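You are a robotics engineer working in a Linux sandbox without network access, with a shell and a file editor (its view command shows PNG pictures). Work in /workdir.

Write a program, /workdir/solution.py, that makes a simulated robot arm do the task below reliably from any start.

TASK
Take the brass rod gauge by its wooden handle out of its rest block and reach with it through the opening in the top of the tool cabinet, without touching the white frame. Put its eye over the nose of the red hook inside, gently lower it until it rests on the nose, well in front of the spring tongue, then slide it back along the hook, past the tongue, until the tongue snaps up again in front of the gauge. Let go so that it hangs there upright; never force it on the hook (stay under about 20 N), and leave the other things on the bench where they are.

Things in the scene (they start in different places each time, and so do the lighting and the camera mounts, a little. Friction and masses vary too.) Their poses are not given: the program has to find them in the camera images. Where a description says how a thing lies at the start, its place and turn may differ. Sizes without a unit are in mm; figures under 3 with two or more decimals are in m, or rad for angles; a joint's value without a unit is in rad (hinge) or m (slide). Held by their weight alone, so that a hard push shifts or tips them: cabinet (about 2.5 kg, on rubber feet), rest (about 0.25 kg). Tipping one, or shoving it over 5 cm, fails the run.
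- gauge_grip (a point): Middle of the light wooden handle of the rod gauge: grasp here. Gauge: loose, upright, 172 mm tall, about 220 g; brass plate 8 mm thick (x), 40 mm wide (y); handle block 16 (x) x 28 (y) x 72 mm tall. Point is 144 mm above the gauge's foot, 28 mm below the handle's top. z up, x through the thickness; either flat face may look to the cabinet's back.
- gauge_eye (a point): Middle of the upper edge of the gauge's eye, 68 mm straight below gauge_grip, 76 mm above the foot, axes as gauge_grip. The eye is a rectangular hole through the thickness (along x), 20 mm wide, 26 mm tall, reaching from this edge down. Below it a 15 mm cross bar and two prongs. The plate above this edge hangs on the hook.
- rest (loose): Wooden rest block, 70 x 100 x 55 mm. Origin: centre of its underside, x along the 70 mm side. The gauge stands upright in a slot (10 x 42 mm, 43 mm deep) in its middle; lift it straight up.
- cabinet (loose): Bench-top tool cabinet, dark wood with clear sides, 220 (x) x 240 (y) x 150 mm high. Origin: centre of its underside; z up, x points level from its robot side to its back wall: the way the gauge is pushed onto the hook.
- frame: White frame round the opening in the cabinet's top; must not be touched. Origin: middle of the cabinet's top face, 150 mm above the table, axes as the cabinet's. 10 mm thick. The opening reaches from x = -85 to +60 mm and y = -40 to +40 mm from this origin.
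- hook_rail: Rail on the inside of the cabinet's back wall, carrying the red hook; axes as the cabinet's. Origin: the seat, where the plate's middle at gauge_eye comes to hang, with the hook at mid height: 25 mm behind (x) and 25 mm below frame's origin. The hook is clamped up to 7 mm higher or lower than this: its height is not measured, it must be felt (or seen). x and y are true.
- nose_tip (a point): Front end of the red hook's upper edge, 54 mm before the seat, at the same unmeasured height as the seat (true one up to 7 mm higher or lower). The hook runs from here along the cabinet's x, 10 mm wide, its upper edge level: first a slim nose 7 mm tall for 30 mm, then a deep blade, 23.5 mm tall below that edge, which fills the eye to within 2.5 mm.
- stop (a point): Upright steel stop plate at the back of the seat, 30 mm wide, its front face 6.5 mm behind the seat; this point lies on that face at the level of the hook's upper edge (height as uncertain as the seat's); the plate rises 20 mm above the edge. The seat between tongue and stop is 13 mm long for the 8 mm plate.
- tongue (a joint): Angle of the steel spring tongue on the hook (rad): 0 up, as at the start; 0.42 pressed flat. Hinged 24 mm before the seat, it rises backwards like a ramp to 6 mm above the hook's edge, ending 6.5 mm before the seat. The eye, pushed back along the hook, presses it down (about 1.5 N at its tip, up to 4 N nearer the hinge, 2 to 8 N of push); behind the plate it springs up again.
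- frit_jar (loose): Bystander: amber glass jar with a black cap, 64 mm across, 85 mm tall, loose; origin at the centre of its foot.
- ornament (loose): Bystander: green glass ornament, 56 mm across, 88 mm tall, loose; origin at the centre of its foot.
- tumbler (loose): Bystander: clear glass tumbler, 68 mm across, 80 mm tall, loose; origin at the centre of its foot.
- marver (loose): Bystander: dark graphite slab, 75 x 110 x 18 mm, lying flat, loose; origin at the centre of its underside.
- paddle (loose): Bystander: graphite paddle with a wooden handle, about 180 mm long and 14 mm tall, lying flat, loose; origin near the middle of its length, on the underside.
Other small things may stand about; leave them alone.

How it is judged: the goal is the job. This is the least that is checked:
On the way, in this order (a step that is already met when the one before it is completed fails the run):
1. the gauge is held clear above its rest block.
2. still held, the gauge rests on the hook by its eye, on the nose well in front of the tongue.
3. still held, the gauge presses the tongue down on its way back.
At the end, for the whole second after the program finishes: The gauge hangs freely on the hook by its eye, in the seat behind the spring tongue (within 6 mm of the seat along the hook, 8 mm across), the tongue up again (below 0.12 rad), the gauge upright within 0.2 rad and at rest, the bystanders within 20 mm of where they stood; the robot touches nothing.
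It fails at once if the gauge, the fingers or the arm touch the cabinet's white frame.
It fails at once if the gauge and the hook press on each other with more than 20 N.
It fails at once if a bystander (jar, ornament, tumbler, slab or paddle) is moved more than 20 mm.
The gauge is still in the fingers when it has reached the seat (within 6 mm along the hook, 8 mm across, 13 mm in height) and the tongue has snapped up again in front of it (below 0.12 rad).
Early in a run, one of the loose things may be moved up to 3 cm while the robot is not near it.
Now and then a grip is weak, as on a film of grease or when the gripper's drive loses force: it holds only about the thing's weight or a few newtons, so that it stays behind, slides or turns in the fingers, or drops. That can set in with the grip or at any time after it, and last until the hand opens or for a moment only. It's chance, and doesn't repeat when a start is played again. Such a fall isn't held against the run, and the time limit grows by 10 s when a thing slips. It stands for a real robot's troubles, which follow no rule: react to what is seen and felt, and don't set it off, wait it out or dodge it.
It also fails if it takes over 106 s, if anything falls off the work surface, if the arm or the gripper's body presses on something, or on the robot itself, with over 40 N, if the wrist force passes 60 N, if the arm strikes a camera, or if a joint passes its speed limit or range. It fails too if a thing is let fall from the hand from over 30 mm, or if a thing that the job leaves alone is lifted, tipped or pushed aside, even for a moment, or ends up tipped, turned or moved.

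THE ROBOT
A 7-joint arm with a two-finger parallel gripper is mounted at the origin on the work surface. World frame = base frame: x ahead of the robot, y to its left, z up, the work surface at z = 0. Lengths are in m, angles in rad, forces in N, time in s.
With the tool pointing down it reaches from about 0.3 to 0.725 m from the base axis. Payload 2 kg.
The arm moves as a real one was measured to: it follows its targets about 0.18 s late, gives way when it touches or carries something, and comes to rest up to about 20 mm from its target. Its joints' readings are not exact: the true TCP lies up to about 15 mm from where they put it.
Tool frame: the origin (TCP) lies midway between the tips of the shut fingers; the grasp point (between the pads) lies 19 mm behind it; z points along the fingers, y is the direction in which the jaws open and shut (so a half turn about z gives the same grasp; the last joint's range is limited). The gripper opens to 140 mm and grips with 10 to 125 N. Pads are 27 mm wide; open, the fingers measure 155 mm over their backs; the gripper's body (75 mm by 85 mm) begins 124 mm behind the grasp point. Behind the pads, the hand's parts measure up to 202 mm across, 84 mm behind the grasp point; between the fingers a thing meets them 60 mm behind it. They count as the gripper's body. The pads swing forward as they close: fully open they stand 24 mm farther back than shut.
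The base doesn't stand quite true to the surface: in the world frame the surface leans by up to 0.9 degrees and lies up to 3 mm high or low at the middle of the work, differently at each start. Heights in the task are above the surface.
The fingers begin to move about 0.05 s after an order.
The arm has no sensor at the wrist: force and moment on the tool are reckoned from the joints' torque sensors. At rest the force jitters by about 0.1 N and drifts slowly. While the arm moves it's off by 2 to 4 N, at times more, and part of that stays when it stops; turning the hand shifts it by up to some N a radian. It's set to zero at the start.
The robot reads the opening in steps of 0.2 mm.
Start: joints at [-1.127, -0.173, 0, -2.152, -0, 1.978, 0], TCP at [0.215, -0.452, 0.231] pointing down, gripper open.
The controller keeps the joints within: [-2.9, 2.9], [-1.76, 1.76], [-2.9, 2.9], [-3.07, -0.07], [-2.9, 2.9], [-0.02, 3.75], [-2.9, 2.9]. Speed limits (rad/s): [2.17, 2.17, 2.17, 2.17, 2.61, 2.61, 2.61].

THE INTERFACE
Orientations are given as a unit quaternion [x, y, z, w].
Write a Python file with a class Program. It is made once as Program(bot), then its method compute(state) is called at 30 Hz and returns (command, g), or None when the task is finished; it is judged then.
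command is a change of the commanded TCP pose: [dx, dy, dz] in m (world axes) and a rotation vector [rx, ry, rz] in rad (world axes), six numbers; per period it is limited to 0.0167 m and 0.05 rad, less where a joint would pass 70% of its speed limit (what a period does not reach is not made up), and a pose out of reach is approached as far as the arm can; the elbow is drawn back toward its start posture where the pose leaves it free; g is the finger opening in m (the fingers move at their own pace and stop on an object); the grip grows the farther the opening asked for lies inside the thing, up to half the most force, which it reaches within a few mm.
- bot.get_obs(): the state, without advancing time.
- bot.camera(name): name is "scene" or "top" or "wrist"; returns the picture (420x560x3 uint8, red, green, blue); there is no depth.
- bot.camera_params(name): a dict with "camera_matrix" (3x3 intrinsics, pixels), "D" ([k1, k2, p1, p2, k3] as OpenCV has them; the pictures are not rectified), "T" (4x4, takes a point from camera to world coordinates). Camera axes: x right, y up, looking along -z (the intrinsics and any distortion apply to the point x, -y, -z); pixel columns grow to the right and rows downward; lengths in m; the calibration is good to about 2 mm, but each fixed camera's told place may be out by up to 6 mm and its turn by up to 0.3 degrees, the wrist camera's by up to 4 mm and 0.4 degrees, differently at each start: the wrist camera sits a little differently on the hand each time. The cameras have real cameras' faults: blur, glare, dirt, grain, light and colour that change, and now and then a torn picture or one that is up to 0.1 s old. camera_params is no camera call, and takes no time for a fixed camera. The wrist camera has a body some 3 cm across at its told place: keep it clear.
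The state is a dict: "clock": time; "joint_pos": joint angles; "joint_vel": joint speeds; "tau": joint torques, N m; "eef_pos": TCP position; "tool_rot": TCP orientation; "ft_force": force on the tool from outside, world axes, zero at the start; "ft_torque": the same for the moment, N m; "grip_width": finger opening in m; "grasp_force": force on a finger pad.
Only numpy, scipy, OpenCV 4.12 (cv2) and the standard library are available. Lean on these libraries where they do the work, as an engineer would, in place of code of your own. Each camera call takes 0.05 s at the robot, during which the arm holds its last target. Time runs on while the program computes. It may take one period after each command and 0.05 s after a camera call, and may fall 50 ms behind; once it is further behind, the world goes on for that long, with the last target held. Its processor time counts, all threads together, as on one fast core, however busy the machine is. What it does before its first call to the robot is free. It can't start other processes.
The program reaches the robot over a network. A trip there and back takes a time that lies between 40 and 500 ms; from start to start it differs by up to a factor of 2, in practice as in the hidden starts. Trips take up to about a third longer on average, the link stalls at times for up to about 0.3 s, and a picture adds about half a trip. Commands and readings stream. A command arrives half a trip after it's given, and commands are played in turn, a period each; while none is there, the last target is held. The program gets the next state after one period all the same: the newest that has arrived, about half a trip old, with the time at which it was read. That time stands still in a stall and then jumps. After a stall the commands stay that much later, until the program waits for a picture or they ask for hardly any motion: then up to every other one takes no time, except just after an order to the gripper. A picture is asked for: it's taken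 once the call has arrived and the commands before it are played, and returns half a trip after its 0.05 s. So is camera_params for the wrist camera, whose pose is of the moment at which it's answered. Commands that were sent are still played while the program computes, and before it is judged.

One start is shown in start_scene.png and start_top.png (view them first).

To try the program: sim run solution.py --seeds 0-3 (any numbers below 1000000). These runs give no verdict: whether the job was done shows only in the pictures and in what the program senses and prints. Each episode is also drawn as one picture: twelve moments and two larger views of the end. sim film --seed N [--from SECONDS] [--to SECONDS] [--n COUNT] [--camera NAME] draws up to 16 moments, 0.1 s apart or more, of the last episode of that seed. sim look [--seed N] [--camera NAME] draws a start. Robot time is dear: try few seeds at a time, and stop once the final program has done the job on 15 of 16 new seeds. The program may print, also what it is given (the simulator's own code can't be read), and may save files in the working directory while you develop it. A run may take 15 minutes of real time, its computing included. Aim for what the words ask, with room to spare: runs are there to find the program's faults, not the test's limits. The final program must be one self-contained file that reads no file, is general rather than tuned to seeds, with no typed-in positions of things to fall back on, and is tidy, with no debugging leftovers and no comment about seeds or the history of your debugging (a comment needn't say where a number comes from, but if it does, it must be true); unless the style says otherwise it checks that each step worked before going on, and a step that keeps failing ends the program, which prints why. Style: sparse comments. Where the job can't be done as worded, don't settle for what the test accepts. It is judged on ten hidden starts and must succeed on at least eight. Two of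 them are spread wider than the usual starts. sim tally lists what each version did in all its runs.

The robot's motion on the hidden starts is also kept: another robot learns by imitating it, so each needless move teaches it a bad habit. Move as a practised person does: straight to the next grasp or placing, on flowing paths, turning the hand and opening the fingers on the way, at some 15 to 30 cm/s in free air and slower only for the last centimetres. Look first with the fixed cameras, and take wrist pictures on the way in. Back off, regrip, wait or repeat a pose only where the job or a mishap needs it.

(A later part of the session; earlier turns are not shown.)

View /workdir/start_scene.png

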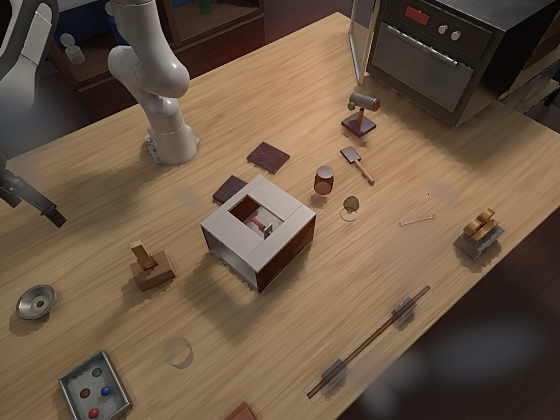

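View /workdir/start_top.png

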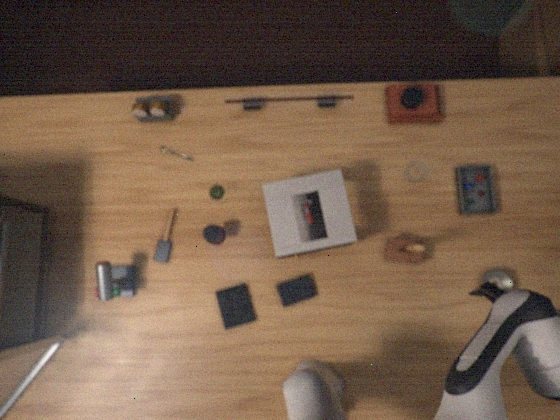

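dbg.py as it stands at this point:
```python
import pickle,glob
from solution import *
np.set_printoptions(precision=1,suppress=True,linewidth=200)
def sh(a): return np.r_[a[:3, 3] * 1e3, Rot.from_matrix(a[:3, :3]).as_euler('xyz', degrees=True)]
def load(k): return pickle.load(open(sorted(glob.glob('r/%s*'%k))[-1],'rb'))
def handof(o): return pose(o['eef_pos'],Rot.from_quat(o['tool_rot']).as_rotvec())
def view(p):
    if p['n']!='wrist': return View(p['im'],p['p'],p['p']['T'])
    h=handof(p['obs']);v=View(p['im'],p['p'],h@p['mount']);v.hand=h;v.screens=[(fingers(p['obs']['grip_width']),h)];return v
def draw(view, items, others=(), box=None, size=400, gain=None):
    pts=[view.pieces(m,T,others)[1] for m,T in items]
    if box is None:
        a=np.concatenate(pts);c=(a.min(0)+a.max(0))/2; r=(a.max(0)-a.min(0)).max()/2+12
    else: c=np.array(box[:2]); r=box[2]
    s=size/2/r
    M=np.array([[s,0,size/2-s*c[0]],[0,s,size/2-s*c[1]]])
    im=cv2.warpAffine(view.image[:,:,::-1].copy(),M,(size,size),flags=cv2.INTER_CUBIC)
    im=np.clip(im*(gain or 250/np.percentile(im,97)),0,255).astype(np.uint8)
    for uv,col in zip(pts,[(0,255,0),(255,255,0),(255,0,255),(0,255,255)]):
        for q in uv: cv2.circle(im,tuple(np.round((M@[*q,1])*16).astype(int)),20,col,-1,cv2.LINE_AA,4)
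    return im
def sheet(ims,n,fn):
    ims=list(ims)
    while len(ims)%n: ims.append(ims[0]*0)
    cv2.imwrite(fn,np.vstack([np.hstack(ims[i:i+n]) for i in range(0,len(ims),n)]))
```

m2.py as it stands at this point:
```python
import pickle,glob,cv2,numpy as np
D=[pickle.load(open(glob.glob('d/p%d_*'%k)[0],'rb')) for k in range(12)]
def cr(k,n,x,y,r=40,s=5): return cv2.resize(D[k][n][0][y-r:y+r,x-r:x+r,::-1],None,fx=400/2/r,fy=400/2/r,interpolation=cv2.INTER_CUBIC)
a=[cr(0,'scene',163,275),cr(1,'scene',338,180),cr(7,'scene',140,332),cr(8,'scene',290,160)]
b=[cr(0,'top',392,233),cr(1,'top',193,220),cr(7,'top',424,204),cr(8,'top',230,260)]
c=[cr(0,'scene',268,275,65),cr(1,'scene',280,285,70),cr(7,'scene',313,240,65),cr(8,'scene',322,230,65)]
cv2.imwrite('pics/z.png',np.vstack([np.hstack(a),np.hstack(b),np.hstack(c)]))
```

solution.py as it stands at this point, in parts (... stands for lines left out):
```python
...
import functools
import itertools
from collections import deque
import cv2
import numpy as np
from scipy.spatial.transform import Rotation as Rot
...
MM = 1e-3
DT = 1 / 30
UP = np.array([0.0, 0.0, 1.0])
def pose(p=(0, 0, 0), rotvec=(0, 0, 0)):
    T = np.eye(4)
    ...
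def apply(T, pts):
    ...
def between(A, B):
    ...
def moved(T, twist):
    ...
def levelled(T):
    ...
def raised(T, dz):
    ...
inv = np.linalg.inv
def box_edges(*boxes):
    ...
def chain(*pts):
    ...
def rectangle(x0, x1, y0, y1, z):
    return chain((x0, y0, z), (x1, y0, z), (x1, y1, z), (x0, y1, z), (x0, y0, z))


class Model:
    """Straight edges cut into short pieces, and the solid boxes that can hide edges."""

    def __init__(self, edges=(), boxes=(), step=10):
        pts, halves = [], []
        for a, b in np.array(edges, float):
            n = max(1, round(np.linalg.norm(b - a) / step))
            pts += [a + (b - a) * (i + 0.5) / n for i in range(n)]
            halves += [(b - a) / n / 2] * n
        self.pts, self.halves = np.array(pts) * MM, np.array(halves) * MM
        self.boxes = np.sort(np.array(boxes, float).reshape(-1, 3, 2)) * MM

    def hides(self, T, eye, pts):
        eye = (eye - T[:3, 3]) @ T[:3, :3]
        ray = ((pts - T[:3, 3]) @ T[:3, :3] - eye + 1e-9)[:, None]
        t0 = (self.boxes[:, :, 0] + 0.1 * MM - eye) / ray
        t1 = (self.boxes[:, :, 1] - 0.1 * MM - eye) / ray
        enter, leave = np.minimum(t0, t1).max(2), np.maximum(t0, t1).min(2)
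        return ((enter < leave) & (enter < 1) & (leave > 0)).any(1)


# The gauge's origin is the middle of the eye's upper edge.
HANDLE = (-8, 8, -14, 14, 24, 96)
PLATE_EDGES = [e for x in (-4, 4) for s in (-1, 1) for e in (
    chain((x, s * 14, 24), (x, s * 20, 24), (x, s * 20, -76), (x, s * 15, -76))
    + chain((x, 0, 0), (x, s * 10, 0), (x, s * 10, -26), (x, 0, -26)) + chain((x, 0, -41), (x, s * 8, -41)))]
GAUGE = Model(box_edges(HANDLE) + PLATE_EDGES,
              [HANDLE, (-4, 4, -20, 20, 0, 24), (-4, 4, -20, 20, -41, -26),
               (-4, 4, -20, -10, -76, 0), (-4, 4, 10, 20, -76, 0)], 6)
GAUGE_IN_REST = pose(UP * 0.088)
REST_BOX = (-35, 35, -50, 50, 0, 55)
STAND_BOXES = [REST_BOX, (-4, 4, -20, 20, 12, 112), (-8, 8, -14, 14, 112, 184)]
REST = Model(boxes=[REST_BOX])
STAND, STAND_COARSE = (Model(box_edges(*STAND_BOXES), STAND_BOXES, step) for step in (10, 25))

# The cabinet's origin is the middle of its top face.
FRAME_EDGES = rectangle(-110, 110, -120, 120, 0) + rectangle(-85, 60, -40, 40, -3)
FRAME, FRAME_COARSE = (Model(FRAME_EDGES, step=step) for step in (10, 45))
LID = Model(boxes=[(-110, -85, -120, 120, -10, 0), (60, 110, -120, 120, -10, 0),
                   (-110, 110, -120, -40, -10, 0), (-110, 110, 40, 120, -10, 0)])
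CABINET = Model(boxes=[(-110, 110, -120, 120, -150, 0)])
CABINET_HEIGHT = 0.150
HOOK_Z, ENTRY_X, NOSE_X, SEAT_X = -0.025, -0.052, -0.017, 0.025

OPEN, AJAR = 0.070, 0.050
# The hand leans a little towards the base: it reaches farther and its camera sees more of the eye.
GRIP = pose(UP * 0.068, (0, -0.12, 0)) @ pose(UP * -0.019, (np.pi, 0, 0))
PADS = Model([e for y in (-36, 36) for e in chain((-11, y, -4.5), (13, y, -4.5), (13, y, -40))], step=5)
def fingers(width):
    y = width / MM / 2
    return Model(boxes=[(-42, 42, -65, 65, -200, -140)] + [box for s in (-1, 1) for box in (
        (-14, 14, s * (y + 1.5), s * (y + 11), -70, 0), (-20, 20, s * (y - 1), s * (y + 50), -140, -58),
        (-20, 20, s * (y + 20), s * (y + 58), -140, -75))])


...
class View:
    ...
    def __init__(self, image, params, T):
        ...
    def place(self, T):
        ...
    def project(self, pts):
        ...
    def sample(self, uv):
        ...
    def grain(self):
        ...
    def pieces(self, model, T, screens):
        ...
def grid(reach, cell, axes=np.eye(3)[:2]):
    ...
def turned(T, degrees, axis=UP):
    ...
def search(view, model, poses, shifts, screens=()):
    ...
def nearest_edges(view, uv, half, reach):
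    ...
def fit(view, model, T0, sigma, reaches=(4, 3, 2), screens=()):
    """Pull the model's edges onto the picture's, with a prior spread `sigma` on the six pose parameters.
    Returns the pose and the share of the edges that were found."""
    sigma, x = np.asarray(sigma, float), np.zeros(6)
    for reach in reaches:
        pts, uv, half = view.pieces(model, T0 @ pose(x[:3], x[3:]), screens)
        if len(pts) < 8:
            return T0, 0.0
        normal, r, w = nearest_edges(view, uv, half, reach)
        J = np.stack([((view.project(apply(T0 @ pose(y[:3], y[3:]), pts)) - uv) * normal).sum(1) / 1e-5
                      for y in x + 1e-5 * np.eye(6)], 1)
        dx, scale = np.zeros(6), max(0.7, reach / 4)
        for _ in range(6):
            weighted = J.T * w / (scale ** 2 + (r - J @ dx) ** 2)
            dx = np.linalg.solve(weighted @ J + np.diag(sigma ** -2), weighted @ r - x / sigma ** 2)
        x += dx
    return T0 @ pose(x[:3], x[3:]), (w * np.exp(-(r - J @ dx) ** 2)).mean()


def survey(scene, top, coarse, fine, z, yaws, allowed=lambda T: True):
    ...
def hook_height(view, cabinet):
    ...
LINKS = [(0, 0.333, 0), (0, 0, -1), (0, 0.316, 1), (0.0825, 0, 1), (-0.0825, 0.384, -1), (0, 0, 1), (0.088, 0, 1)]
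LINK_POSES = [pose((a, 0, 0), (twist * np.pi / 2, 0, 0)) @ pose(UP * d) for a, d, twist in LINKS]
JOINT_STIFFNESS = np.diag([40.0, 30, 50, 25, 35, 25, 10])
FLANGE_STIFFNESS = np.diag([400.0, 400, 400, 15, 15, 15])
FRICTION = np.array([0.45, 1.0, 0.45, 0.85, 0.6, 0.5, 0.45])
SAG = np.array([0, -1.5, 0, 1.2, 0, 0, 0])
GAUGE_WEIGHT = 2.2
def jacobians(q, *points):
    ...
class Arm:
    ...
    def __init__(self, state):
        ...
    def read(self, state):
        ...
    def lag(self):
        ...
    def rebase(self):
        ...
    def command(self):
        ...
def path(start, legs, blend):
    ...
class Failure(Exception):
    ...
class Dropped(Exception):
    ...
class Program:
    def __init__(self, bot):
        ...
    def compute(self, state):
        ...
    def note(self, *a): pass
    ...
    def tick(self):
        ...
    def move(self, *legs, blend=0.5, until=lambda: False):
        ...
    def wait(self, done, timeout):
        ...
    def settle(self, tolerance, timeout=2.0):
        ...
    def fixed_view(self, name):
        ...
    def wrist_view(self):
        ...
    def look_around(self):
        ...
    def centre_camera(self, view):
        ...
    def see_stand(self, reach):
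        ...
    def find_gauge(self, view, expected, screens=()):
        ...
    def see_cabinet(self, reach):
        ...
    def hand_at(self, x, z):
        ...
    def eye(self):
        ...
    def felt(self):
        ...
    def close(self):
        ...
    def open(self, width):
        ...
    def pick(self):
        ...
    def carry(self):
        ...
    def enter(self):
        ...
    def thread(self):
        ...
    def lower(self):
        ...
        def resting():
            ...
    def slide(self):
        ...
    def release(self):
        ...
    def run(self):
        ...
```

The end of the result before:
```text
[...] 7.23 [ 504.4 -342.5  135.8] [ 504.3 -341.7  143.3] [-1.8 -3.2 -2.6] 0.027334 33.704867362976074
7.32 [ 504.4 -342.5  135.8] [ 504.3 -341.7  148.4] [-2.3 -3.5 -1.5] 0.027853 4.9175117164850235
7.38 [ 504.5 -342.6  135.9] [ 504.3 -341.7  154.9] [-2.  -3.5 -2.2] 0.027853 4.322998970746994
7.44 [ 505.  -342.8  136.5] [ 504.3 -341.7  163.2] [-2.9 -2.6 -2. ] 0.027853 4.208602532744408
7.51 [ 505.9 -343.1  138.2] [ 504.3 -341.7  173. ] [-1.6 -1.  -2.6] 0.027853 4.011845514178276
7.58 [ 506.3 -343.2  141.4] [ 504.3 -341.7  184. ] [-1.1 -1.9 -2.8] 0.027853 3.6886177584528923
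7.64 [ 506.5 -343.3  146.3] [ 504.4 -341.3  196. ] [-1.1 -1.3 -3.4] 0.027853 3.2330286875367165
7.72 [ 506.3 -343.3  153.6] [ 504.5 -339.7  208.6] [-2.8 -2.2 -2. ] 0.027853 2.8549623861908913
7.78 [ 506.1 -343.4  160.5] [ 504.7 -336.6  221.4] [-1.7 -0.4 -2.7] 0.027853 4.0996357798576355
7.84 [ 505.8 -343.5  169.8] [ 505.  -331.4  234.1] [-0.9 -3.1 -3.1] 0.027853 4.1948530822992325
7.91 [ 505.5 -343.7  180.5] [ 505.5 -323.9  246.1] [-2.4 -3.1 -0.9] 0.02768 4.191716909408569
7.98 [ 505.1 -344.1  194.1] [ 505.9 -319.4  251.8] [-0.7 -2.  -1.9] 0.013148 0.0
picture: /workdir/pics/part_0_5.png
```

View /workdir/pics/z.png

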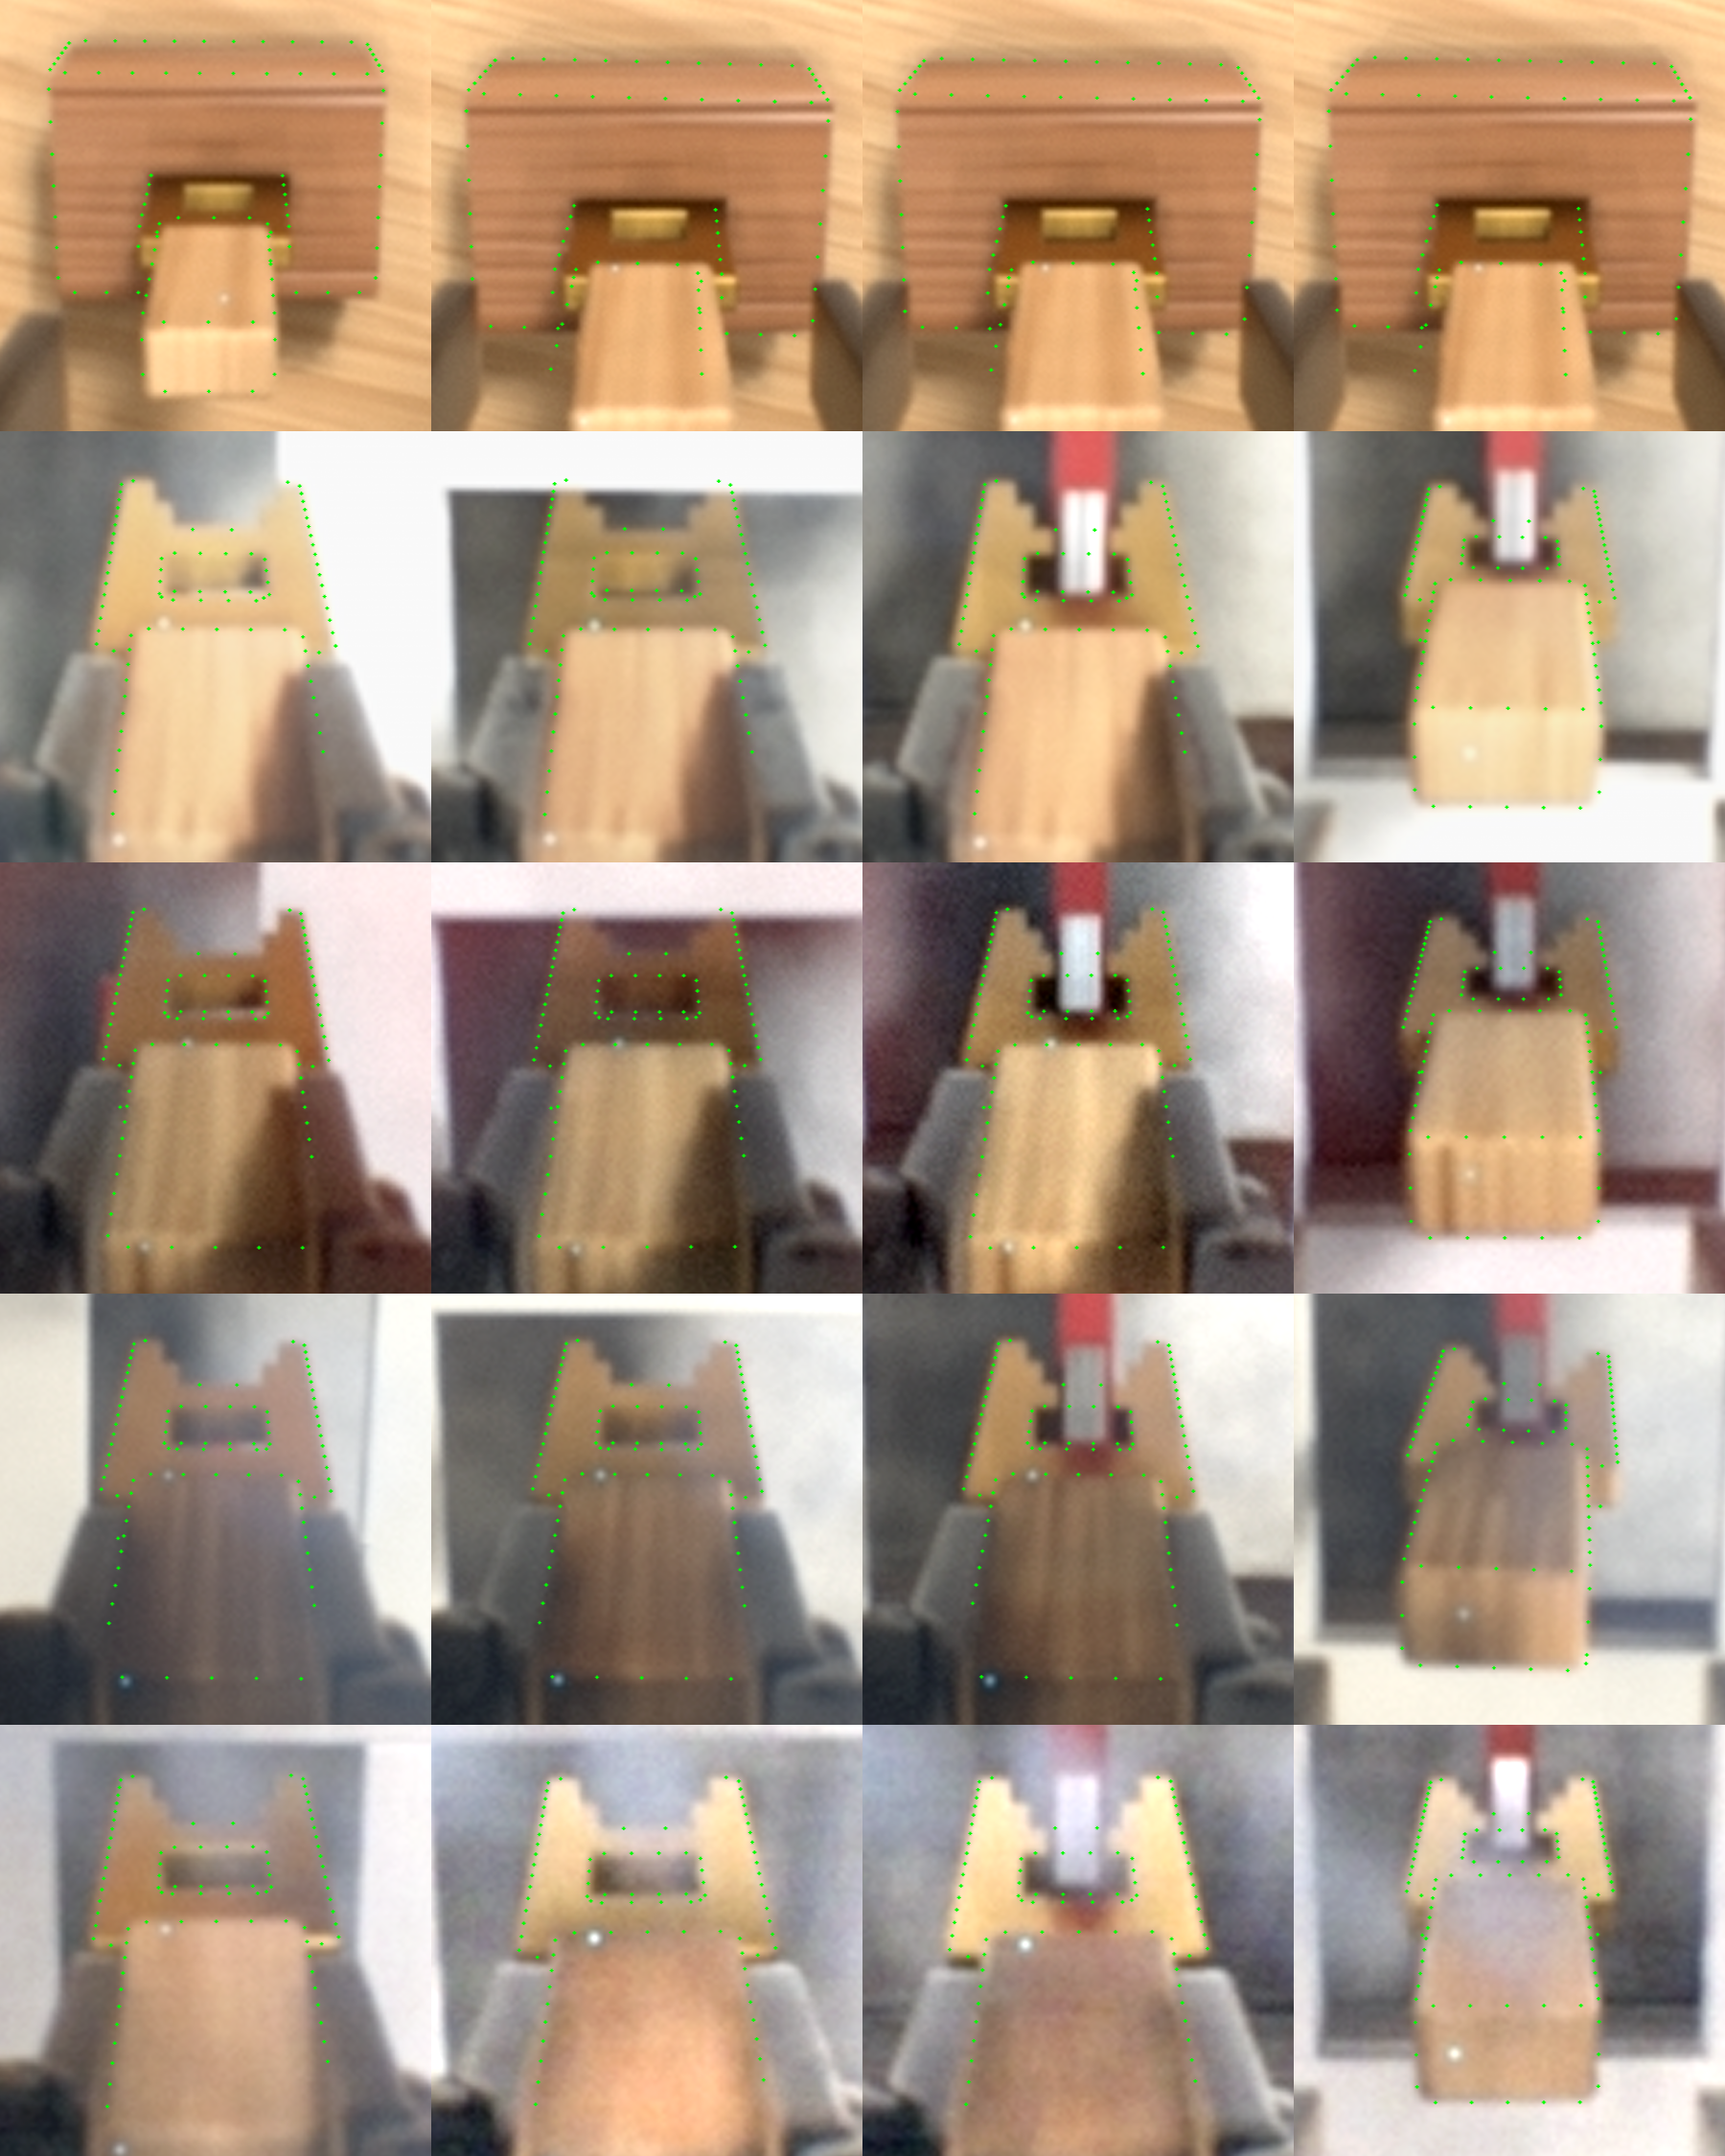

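```bash
cd /workdir; cat > tr.py <<'E'
import sys
from dbg import *
keys=sys.argv[1:]
im=np.full((400*len(keys),2000,3),255,np.uint8)
for r,key in enumerate(keys):
    log,pics,notes=load(key)
    sx=2000/len(log)
    e=np.array([between(log[max(0,i-9)][1],handof(l[0])) for i,l in enumerate(log)]) if len(log[0])<6 else np.array([between(log[max(0,i-9)][1],l[5]) for i,l in enumerate(log)])
    b=np.array([l[3] for l in log])
    for y0,sig,sc in((400*r+110,e[:,:3],1e4),(400*r+260,b[:,:3],5e3),(400*r+350,e[:,3:],57*20)):
        for d in(-30,0,30):cv2.line(im,(0,y0+d),(2000,y0+d),(225,225,225))
        for j,c in enumerate([(0,0,255),(0,160,0),(255,0,0)]):
            cv2.polylines(im,[np.c_[np.arange(len(sig))*sx,y0-np.clip(sig[:,j]*sc,-105,105)].astype(np.int32)],False,c)
    for i,k,a in notes:
        if a[0] in('stand','cab','threaded','touch','end'):
            cv2.line(im,(int(i*sx),400*r),(int(i*sx),400*r+390),(150,150,150));cv2.putText(im,a[0],(int(i*sx),400*r+15),0,.45,(0,0,0))
cv2.imwrite('pics/y.png',im)
E
python tr.py 9775 10051 10026 9905
```

View /workdir/pics/y.png

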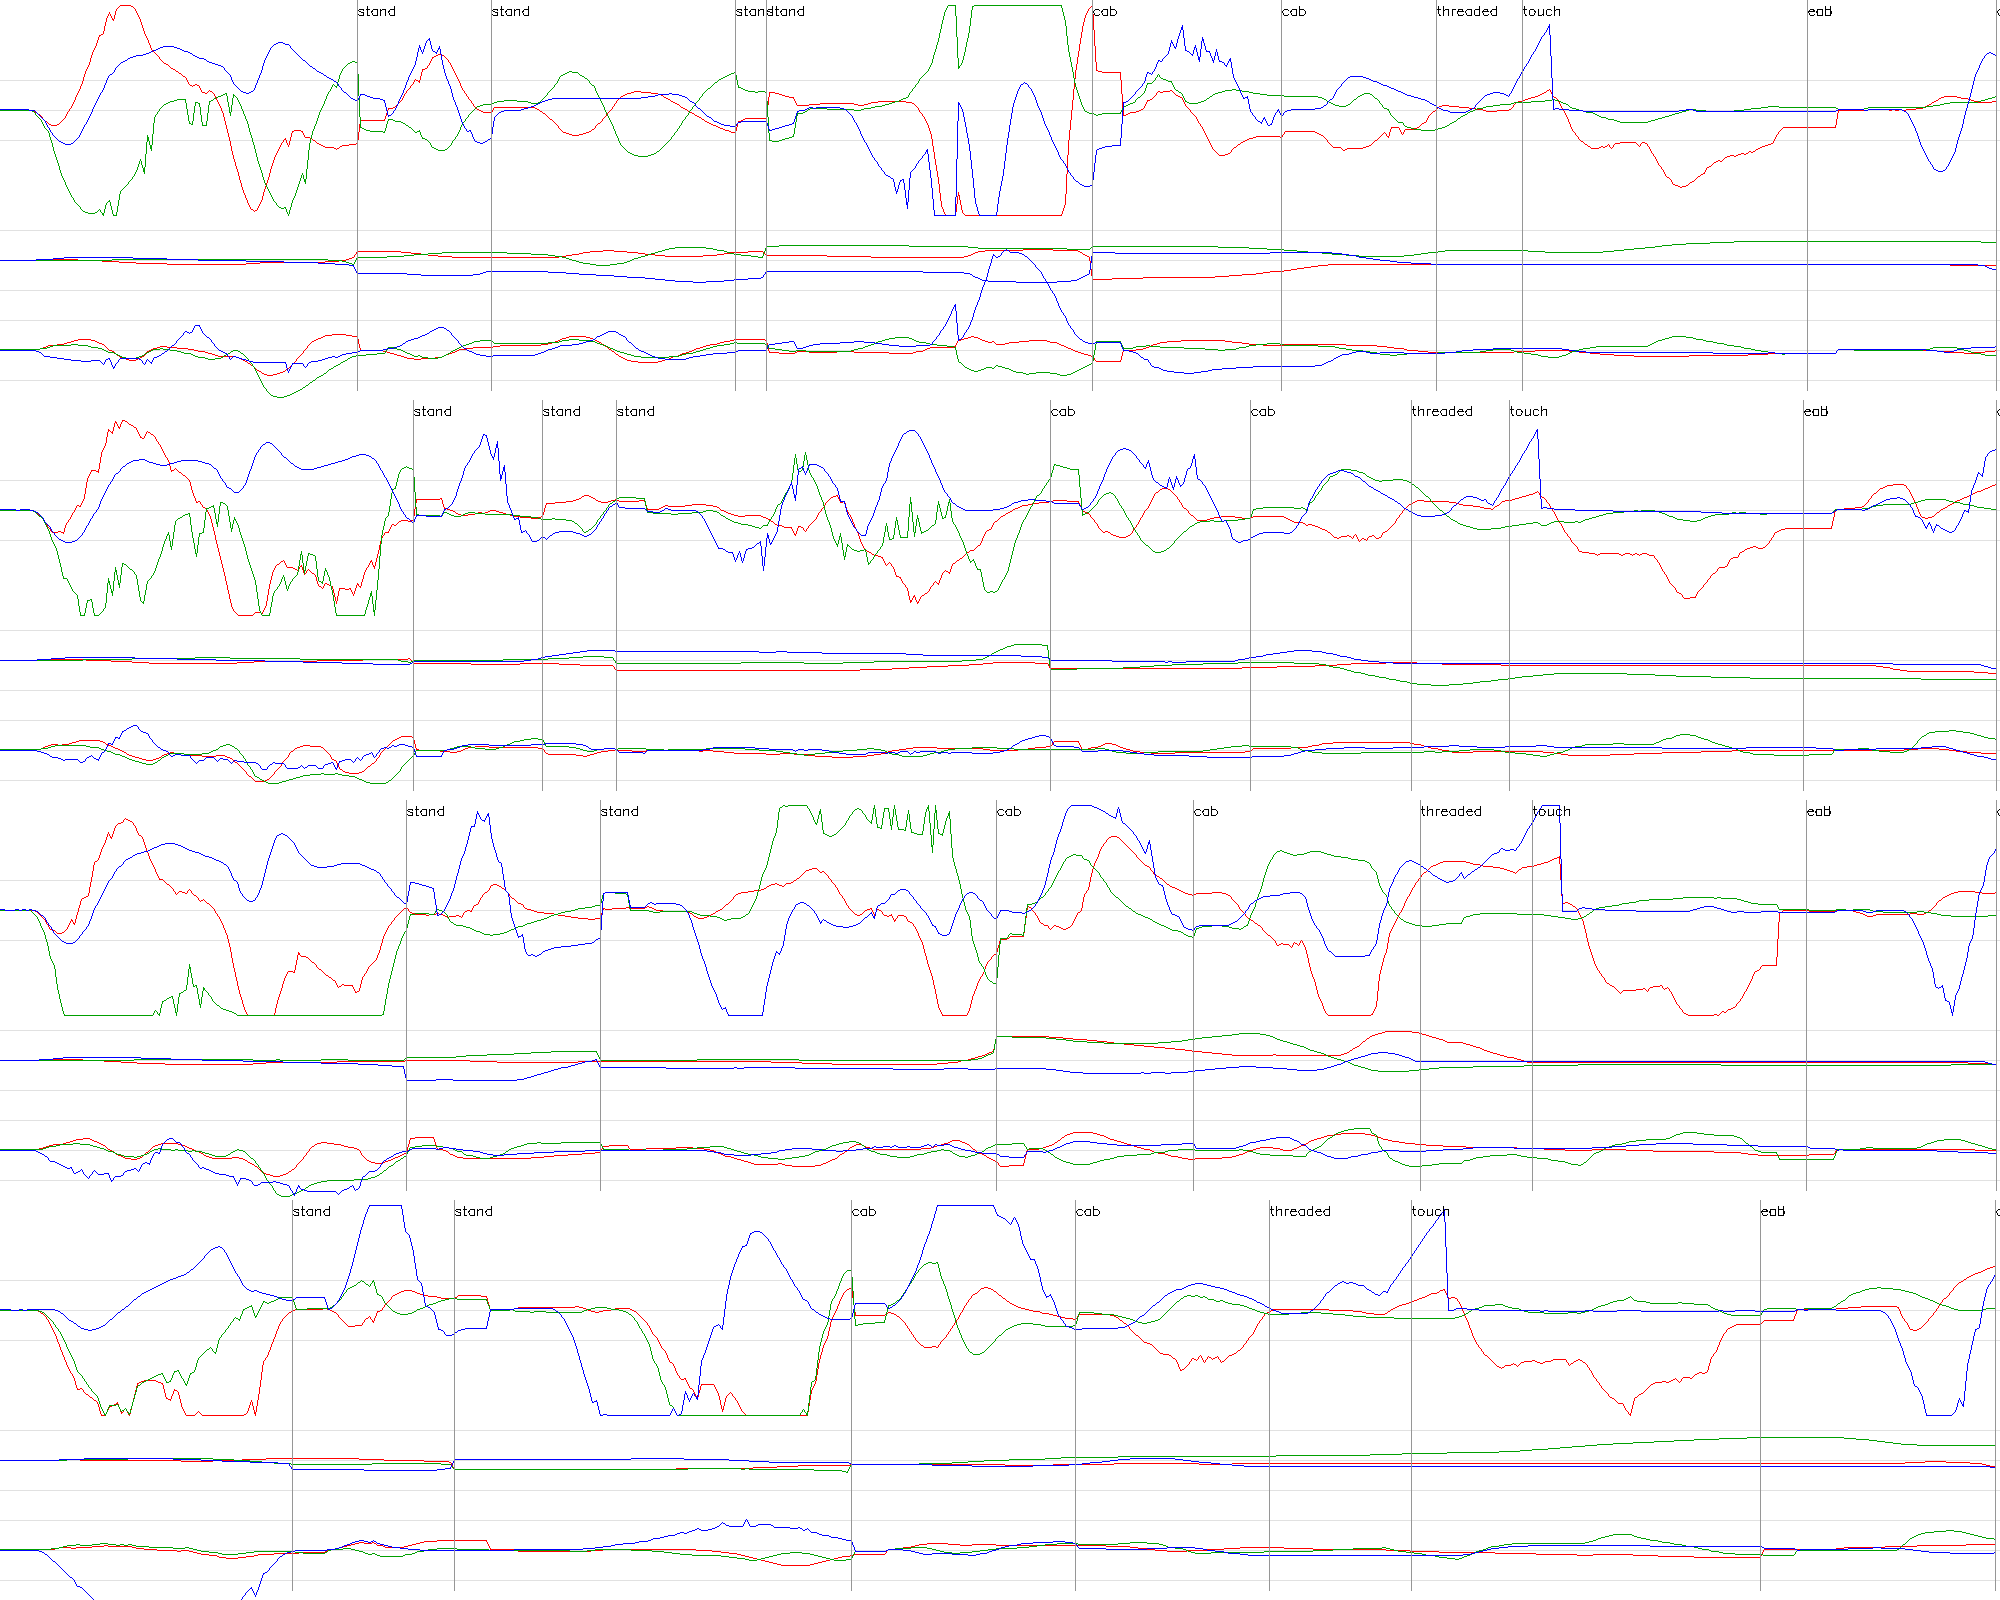

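```bash
cd /workdir; python - <<'E'
s=open('solution.py').read()
s=s.replace('''    chain((x, s * 14, 24), (x, s * 20, 24), (x, s * 20, -76), (x, s * 15, -76))
    + chain((x, 0, 0), (x, s * 10, 0), (x, s * 10, -26), (x, 0, -26)) + chain((x, 0, -41), (x, s * 8, -41)))]
GAUGE = Model(box_edges(HANDLE) + PLATE_EDGES,
              [HANDLE, (-4, 4, -20, 20, 0, 24), (-4, 4, -20, 20, -41, -26),
               (-4, 4, -20, -10, -76, 0), (-4, 4, 10, 20, -76, 0)], 6)''','''    chain((x, s * 14, 24), (x, s * 20, 24), (x, s * 20, -76), (x, s * 13, -76), (x, s * 13, -58))
    + chain((x, 0, 0), (x, s * 10, 0), (x, s * 10, -26), (x, 0, -26)) + chain((x, 0, -41), (x, s * 7, -41)))]
GAUGE = Model(box_edges(HANDLE) + PLATE_EDGES,
              [HANDLE, (-4, 4, -20, 20, 0, 24), (-4, 4, -20, 20, -41, -26),
               (-4, 4, -20, -10, -58, 0), (-4, 4, 10, 20, -58, 0), (-4, 4, -20, -13, -76, 0), (-4, 4, 13, 20, -76, 0)], 6)''')
s=s.replace("(-42, 42, -65, 65, -200, -140)","(-38, 38, -45, 45, -215, -176)").replace("(-20, 20, s * (y - 1), s * (y + 50), -140, -58)","(-20, 20, s * (y + 2), s * (y + 25), -140, -58),\n        (-20, 20, s * min(y - 2, 22), s * (y + 25), -180, -105)").replace("(-20, 20, s * (y + 20), s * (y + 58), -140, -75)","(-16, 16, s * (y + 20), s * (y + 55), -150, -72)")
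open('solution.py','w').write(s)
E
cat > v4.py <<'E'
from dbg import *
ims=[];ims2=[]
B=[(-29,1,-5,5,-7,0),(1,31.5,-5,5,-23.5,0),(31.5,36.5,-15,15,-30,20)]
HK=Model(box_edges(*B),B,5)
for key in('9905','10051','10068','9937','10026','9775'):
    log,pics,notes=load(key)
    h=[a[1][2] for _,k,a in notes if a[0]=='touch'][0]
    for _,k,a in [n for n in notes if n[2][0]=='cab'][:2]:
        v=view(pics[k-1]);ims.append(draw(v,[(HK,a[1]@pose((0,0,h*1e-3-.002))),(FRAME,a[1])],[(GAUGE,a[1]@a[5])],size=450,box=(280,345,70)))
    if len(ims2)<2:
        for v in (v,view(pics[2])):
            uv=np.stack(np.meshgrid(np.arange(0,560,6),np.arange(0,420,6)),-1).reshape(-1,2)
            d=np.linalg.solve(v.P[:,:3],np.c_[uv,np.ones(len(uv))].T).T*.4+v.eye
            m=v.screens[0][0].hides(v.hand,v.eye,d);im=np.clip(v.image[:,:,::-1]*1.3,0,255).astype(np.uint8).copy()
            for q in uv[m]: cv2.circle(im,tuple(map(int,q)),1,(0,255,0))
            ims2.append(cv2.resize(im,(900,675)))
sheet(ims,4,'pics/z.png');cv2.imwrite('pics/z.png',np.vstack([cv2.imread('pics/z.png'),np.hstack(ims2)]))
E
python v4.py
```

View /workdir/pics/z.png

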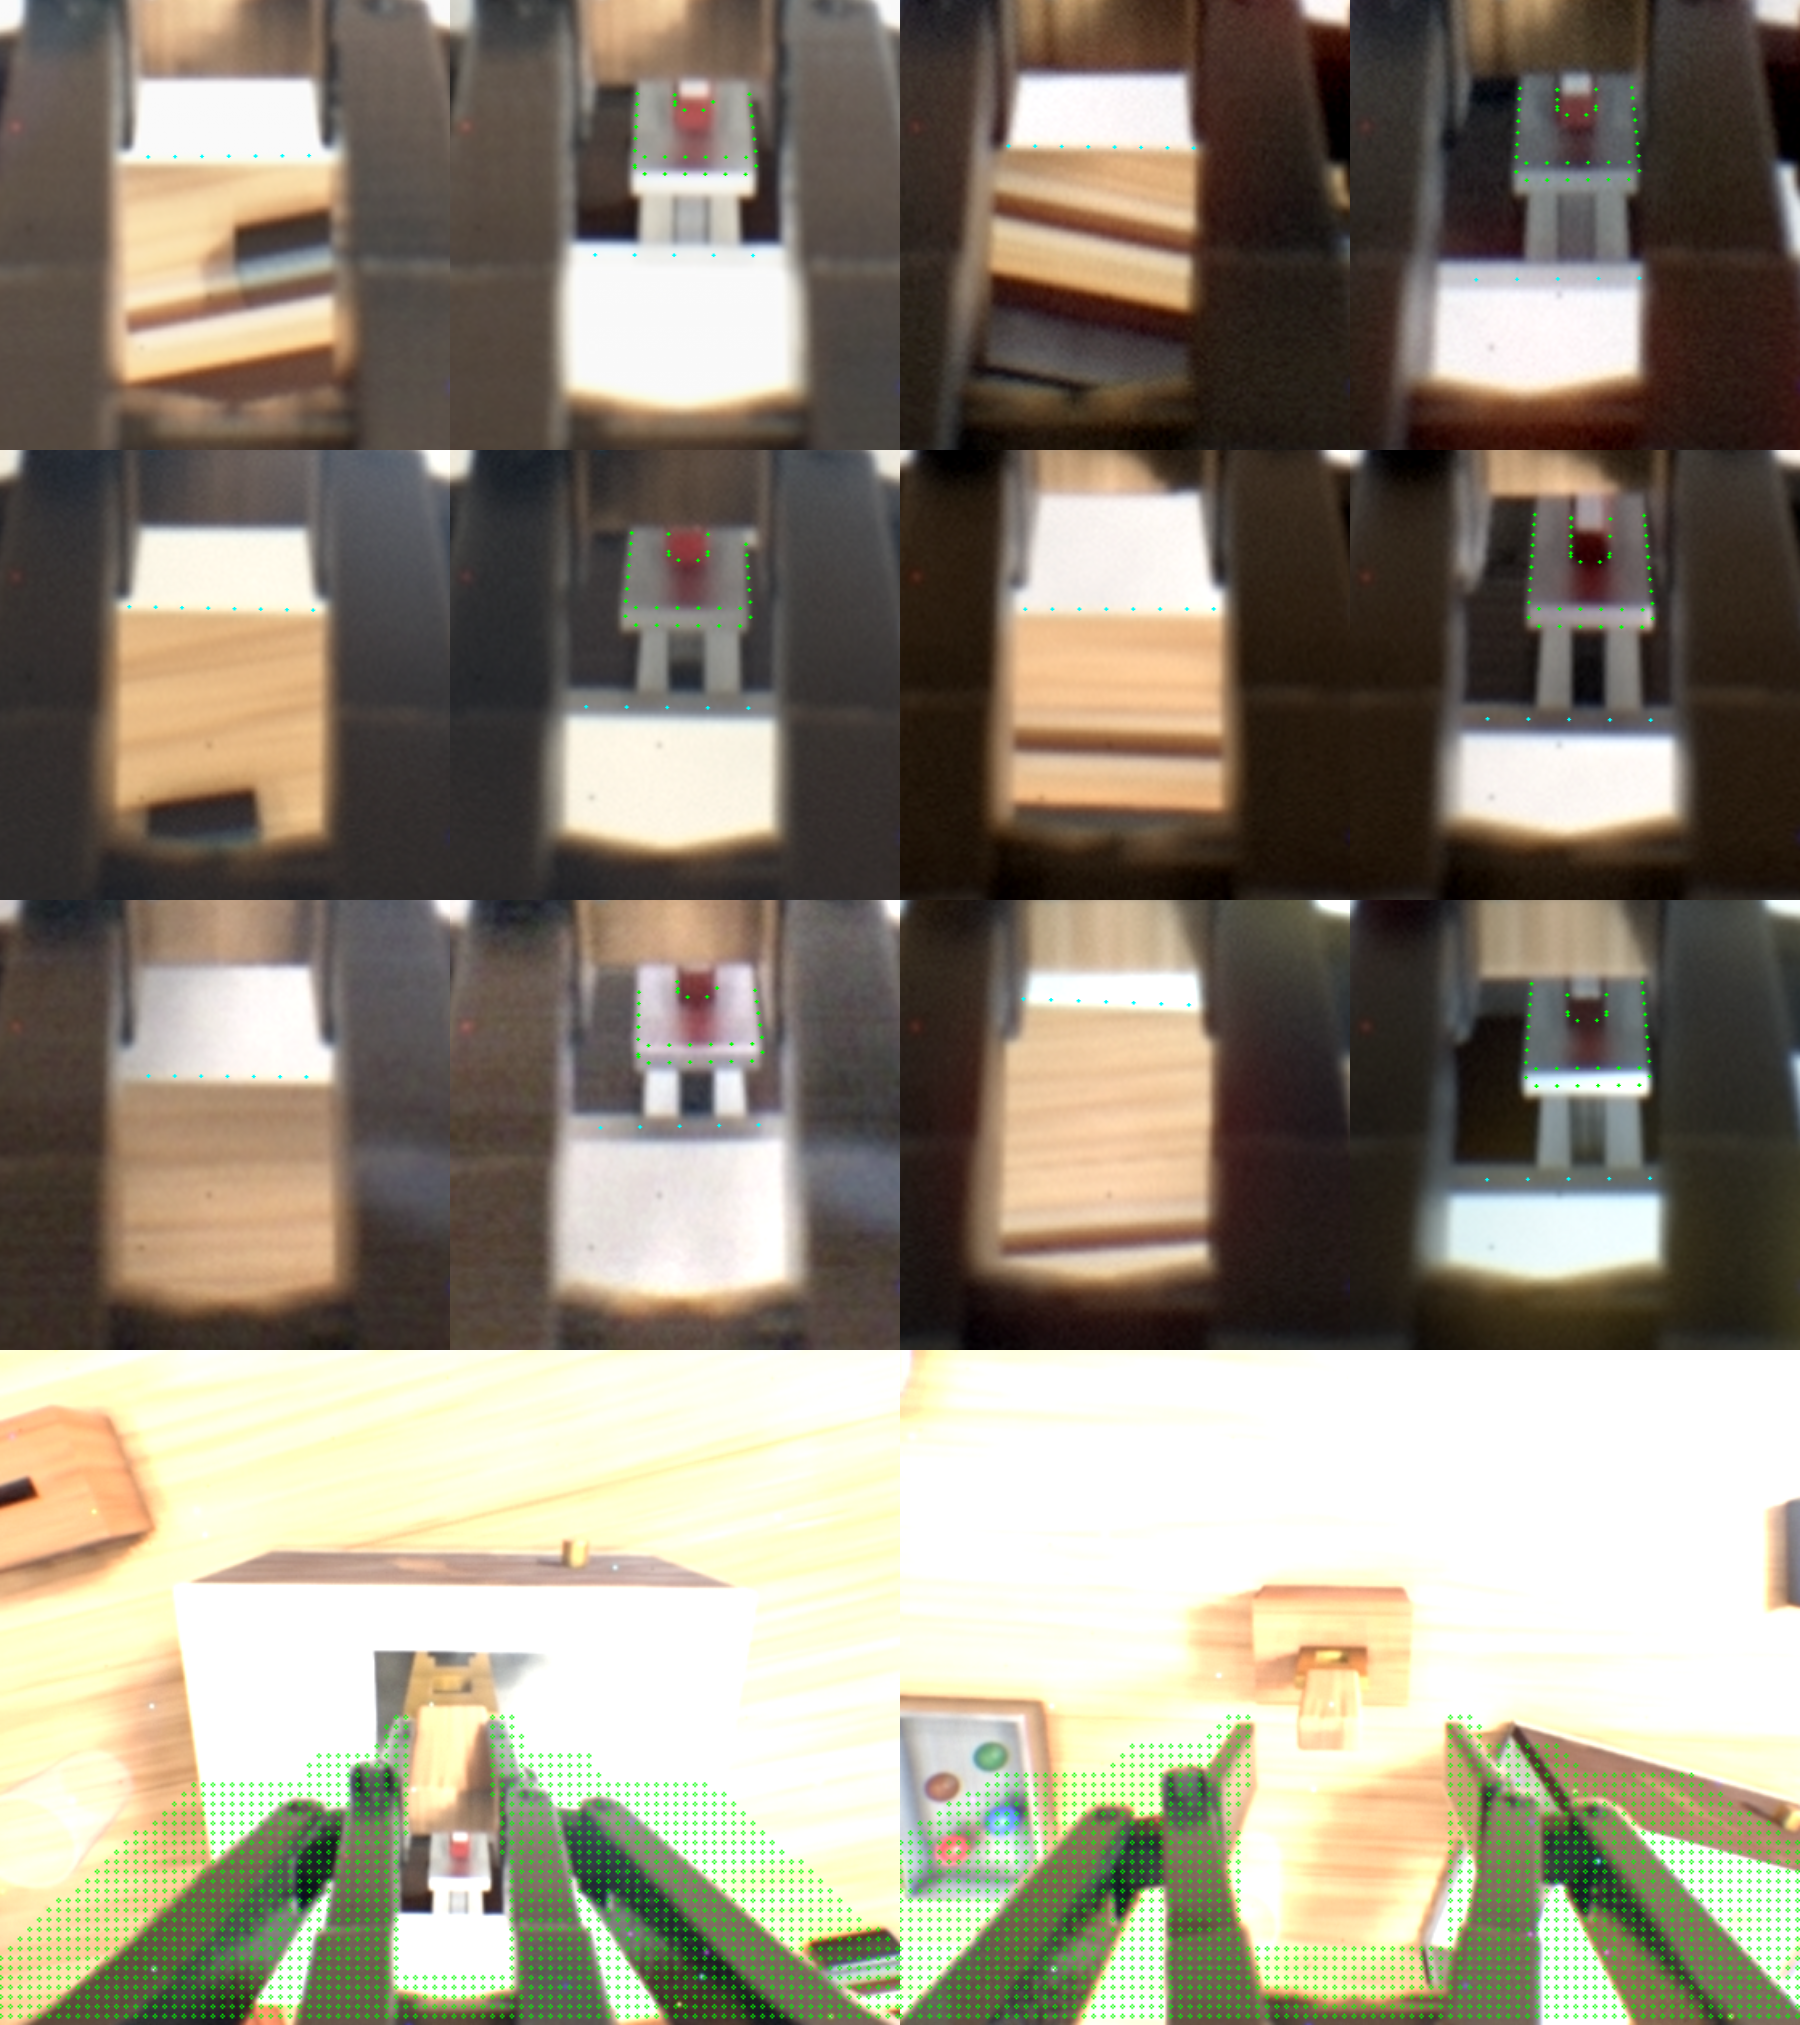

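```bash
cd /workdir; python - <<'E'
s=open('solution.py').read()
a=s.index('FRAME_EDGES =');b=s.index('CABINET = Model')
s=s[:a]+'''FRAME_EDGES = rectangle(-110, 110, -120, 120, 0) + rectangle(-85, 60, -40, 40, 0)
FRAME_COARSE = Model(FRAME_EDGES, step=45)
FRAME = Model(FRAME_EDGES + rectangle(-85, 60, -40, 40, -10),
              [(-110, -85, -120, 120, -10, 0), (60, 110, -120, 120, -10, 0),
               (-110, 110, -120, -40, -10, 0), (-110, 110, 40, 120, -10, 0)], 10)
# The stop plate's top and the line where the hook meets it, with the hook's upper edge at height 0.
STOP = Model([((x, -y, z), (x, y, z)) for x, y, z in ((31.5, 13, 20), (37.5, 13, 20), (31.5, 4, 0))], step=3)
'''+s[b:]
s=s.replace("    return T0 @ pose(x[:3], x[3:]), (w * np.exp(-(r - J @ dx) ** 2)).mean()","    return T0 @ pose(x[:3], x[3:]), np.average(w * np.exp(-(r - J @ dx) ** 2), weights=np.hypot(*half.T))")
s=s.replace("        normal, r, w = nearest_edges(view, uv, half, reach)\n","        normal, r, w = nearest_edges(view, uv, half, reach)\n        length = np.hypot(*half.T)\n").replace("weighted = J.T * w /","weighted = J.T * w * np.minimum(1, length / 2.5) /").replace("weights=np.hypot(*half.T))","weights=length)")
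open('solution.py','w').write(s)
E
cat > v5.py <<'E'
from dbg import *
import time
def slipped(view,expected):
    shifts=grid(0.012,0.0008,np.array([expected[:3,0],3.5*expected[:3,2]]))
    out=[]
    for degs in np.arange(-21,22,2).reshape(-1,2):
        T,s=search(view,GAUGE,[T@pose(UP*-.068) for T in turned(expected@pose(UP*.068),degs,(0,1,0))],shifts)
        T,q=fit(view,GAUGE,T,(.003,.003,.005,.02,.04,.03))
        L=np.hypot(*view.pieces(GAUGE,T,())[2].T).sum()*2
        out.append((T,s,q,L))
    return out
for key in('9905','10051','10068','9937','10026','9775'):
    log,pics,notes=load(key)
    h=[a[1][2] for _,k,a in notes if a[0]=='touch'][0]
    for j,(_,k,a) in enumerate([n for n in notes if n[2][0]=='cab'][:3]):
        v=view(pics[k-1]);g=a[1]@a[5]
        g,gq=fit(v,GAUGE,g,(0.002, 0.002, 0.001, 0.01, 0.015, 0.02))
        T,q=fit(v,FRAME,a[1],(0.01, 0.01, 0.01, 0.015, 0.015, 0.1), (6, 4, 3, 2),[(GAUGE,g)])
        if j==1:
            S,sc=search(v,STOP,[T@pose(UP*HOOK_Z)],np.outer(np.arange(-9,9.1,.5)*MM,T[:3,2]),[(GAUGE,g)])
            S2,q2=fit(v,STOP,S,(1e-5,1e-5,.003,1e-5,1e-5,1e-5),(2,2),[(GAUGE,g)])
            print(key,'felt %.1f'%(h+(inv(T)@g)[2,3]*1e3-a[5][2,3]*1e3),sh(inv(T)@S)[2],round(sc,2),sh(inv(T)@S2)[2].round(1),round(q2,2),sh(T),round(q,2))
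        t=time.process_time();o=slipped(v,g@pose((0,0,.068))@pose((.003,0,.02),(0,.1,0))@pose((0,0,-.068)));t=time.process_time()-t
        o.sort(key=lambda c:-(c[2]-.2)*c[3])
        print('    q %.2f L %.0f t %.2f'%(gq,np.hypot(*v.pieces(GAUGE,g,())[2].T).sum()*2,t),*['%s s%.2f q%.2f L%.0f'%(sh(inv(g)@c[0])[[0,2,4]],*c[1:]) for c in o[:3]])
E
OMP_NUM_THREADS=1 python v5.py
```

```text
    q 0.47 L 500 t 0.06 [ 1.7 10.7  4.2] s0.50 q0.49 L599 [0.5 8.3 6. ] s0.53 q0.45 L613 [ 0.8 -2.   0.3] s0.47 q0.49 L511
9905 felt -24.0 -21.000000000000018 0.61 -20.0 0.72 [662.  -84.  163.7  -1.7  -1.5 -14.7] 0.6
    q 0.46 L 523 t 0.05 [-2.3 20.2 12. ] s0.35 q0.43 L701 [ 1.  -2.7  0.2] s0.47 q0.50 L523 [ 0.8 19.5  0.9] s0.45 q0.43 L523
    q 0.51 L 500 t 0.06 [-6.8 32.1  1.2] s0.48 q0.46 L540 [-2.1  1.9 10. ] s0.35 q0.40 L641 [-2.3  2.4  9.9] s0.40 q0.40 L641
    q 0.47 L 517 t 0.06 [ 2.5 -6.6  0.6] s0.56 q0.57 L556 [ 1.  -2.8  0.1] s0.56 q0.55 L527 [-3.4  3.6  9.7] s0.53 q0.45 L659
10051 felt -29.7 -29.5 0.63 -27.9 0.72 [713.9 -55.3 157.9  -1.2  -0.7  12.1] 0.69
    q 0.52 L 562 t 0.05 [ 1.5 -4.   0.6] s0.48 q0.56 L557 [ 1.1 -2.8  0.4] s0.45 q0.56 L558 [  2.9 -11.9   2.9] s0.39 q0.50 L566
    q 0.55 L 562 t 0.06 [ 0.7 -1.7  0.2] s0.50 q0.58 L560 [ 1.3 -3.1  0.4] s0.54 q0.58 L558 [-4.7 24.5 15.8] s0.36 q0.40 L744
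    q 0.46 L 564 t 0.06 [-1.1  3.  -0.5] s0.40 q0.46 L562 [1.5 6.2 6.2] s0.48 q0.42 L624 [ 2.3 10.3  4. ] s0.44 q0.36 L559
10068 felt -21.9 -24.499999999999993 0.38 -23.7 0.6 [595.2  -8.9 157.1   0.2  -1.2 -12.6] 0.76
    q 0.51 L 567 t 0.05 [ 0.3 -1.   0.1] s0.49 q0.50 L565 [-0.1 -0.4 -0.3] s0.45 q0.50 L562 [1.  5.8 5.9] s0.42 q0.41 L605
    q 0.55 L 563 t 0.06 [ 0.7 -1.9  0.3] s0.49 q0.55 L561 [0.5 7.9 6. ] s0.41 q0.40 L627 [-0.4 34.3 -2.9] s0.43 q0.43 L535
    q 0.52 L 489 t 0.06 [-0.9  2.8 -0.5] s0.46 q0.53 L487 [ 0.7 -1.9  0.3] s0.51 q0.51 L495 [ 31.3  40.2 -11.9] s0.49 q0.51 L438
9937 felt -26.4 -31.5 0.62 -30.8 0.74 [674.5  37.6 161.   -1.   -1.9   1.6] 0.69
    q 0.57 L 482 t 0.05 [ 1.  -3.1  0.5] s0.56 q0.57 L497 [ 0.5 -1.4  0.1] s0.57 q0.57 L484 [ 3.5 57.8  5.2] s0.47 q0.46 L484
    q 0.61 L 480 t 0.06 [ 2.  -6.   0.4] s0.61 q0.67 L475 [ -1.  -14.7   5.1] s0.45 q0.45 L562 [ 6.8 -8.3 -1.7] s0.52 q0.46 L468
    q 0.38 L 535 t 0.06 [1.4 6.9 5. ] s0.48 q0.40 L610 [ 3.7 -9.4  0.5] s0.51 q0.42 L556 [-0.3  0.5 -1. ] s0.50 q0.44 L491
10026 felt -15.4 -20.49999999999999 0.32 -18.3 0.44 [550.1 -85.6 163.   -1.2  -1.4  -4.5] 0.58
    q 0.42 L 567 t 0.05 [-5.1 28.2  8.8] s0.37 q0.43 L716 [-1.1 30.7  4.4] s0.38 q0.42 L636 [-1.1  1.  -1. ] s0.42 q0.47 L535
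    q 0.45 L 536 t 0.05 [ 1.3 10.8  3.6] s0.43 q0.54 L615 [ 1.2 11.2  3.5] s0.45 q0.54 L616 [ 4.4 11.7  1.3] s0.43 q0.45 L594
    q 0.49 L 575 t 0.06 [-0. -0. -0.] s0.58 q0.49 L575 [ 0.7 -2.   0.2] s0.60 q0.48 L572 [-1.3 44.6 17.4] s0.40 q0.30 L692
9775 felt -26.8 -27.999999999999982 0.77 -27.8 0.84 [624.1 111.3 163.    0.6  -1.7  -8.4] 0.7
    q 0.54 L 574 t 0.05 [ 0.7 -1.8  0.2] s0.59 q0.55 L571 [ 0.3 -0.8  0.1] s0.61 q0.54 L572 [ 0.6 -6.4  2.1] s0.45 q0.52 L575
    q 0.55 L 579 t 0.06 [ 0.7 -2.1  0.1] s0.55 q0.54 L575 [ 0.4 -2.2 -0.4] s0.52 q0.52 L569 [-2.5 41.6 -5.6] s0.45 q0.49 L519
```

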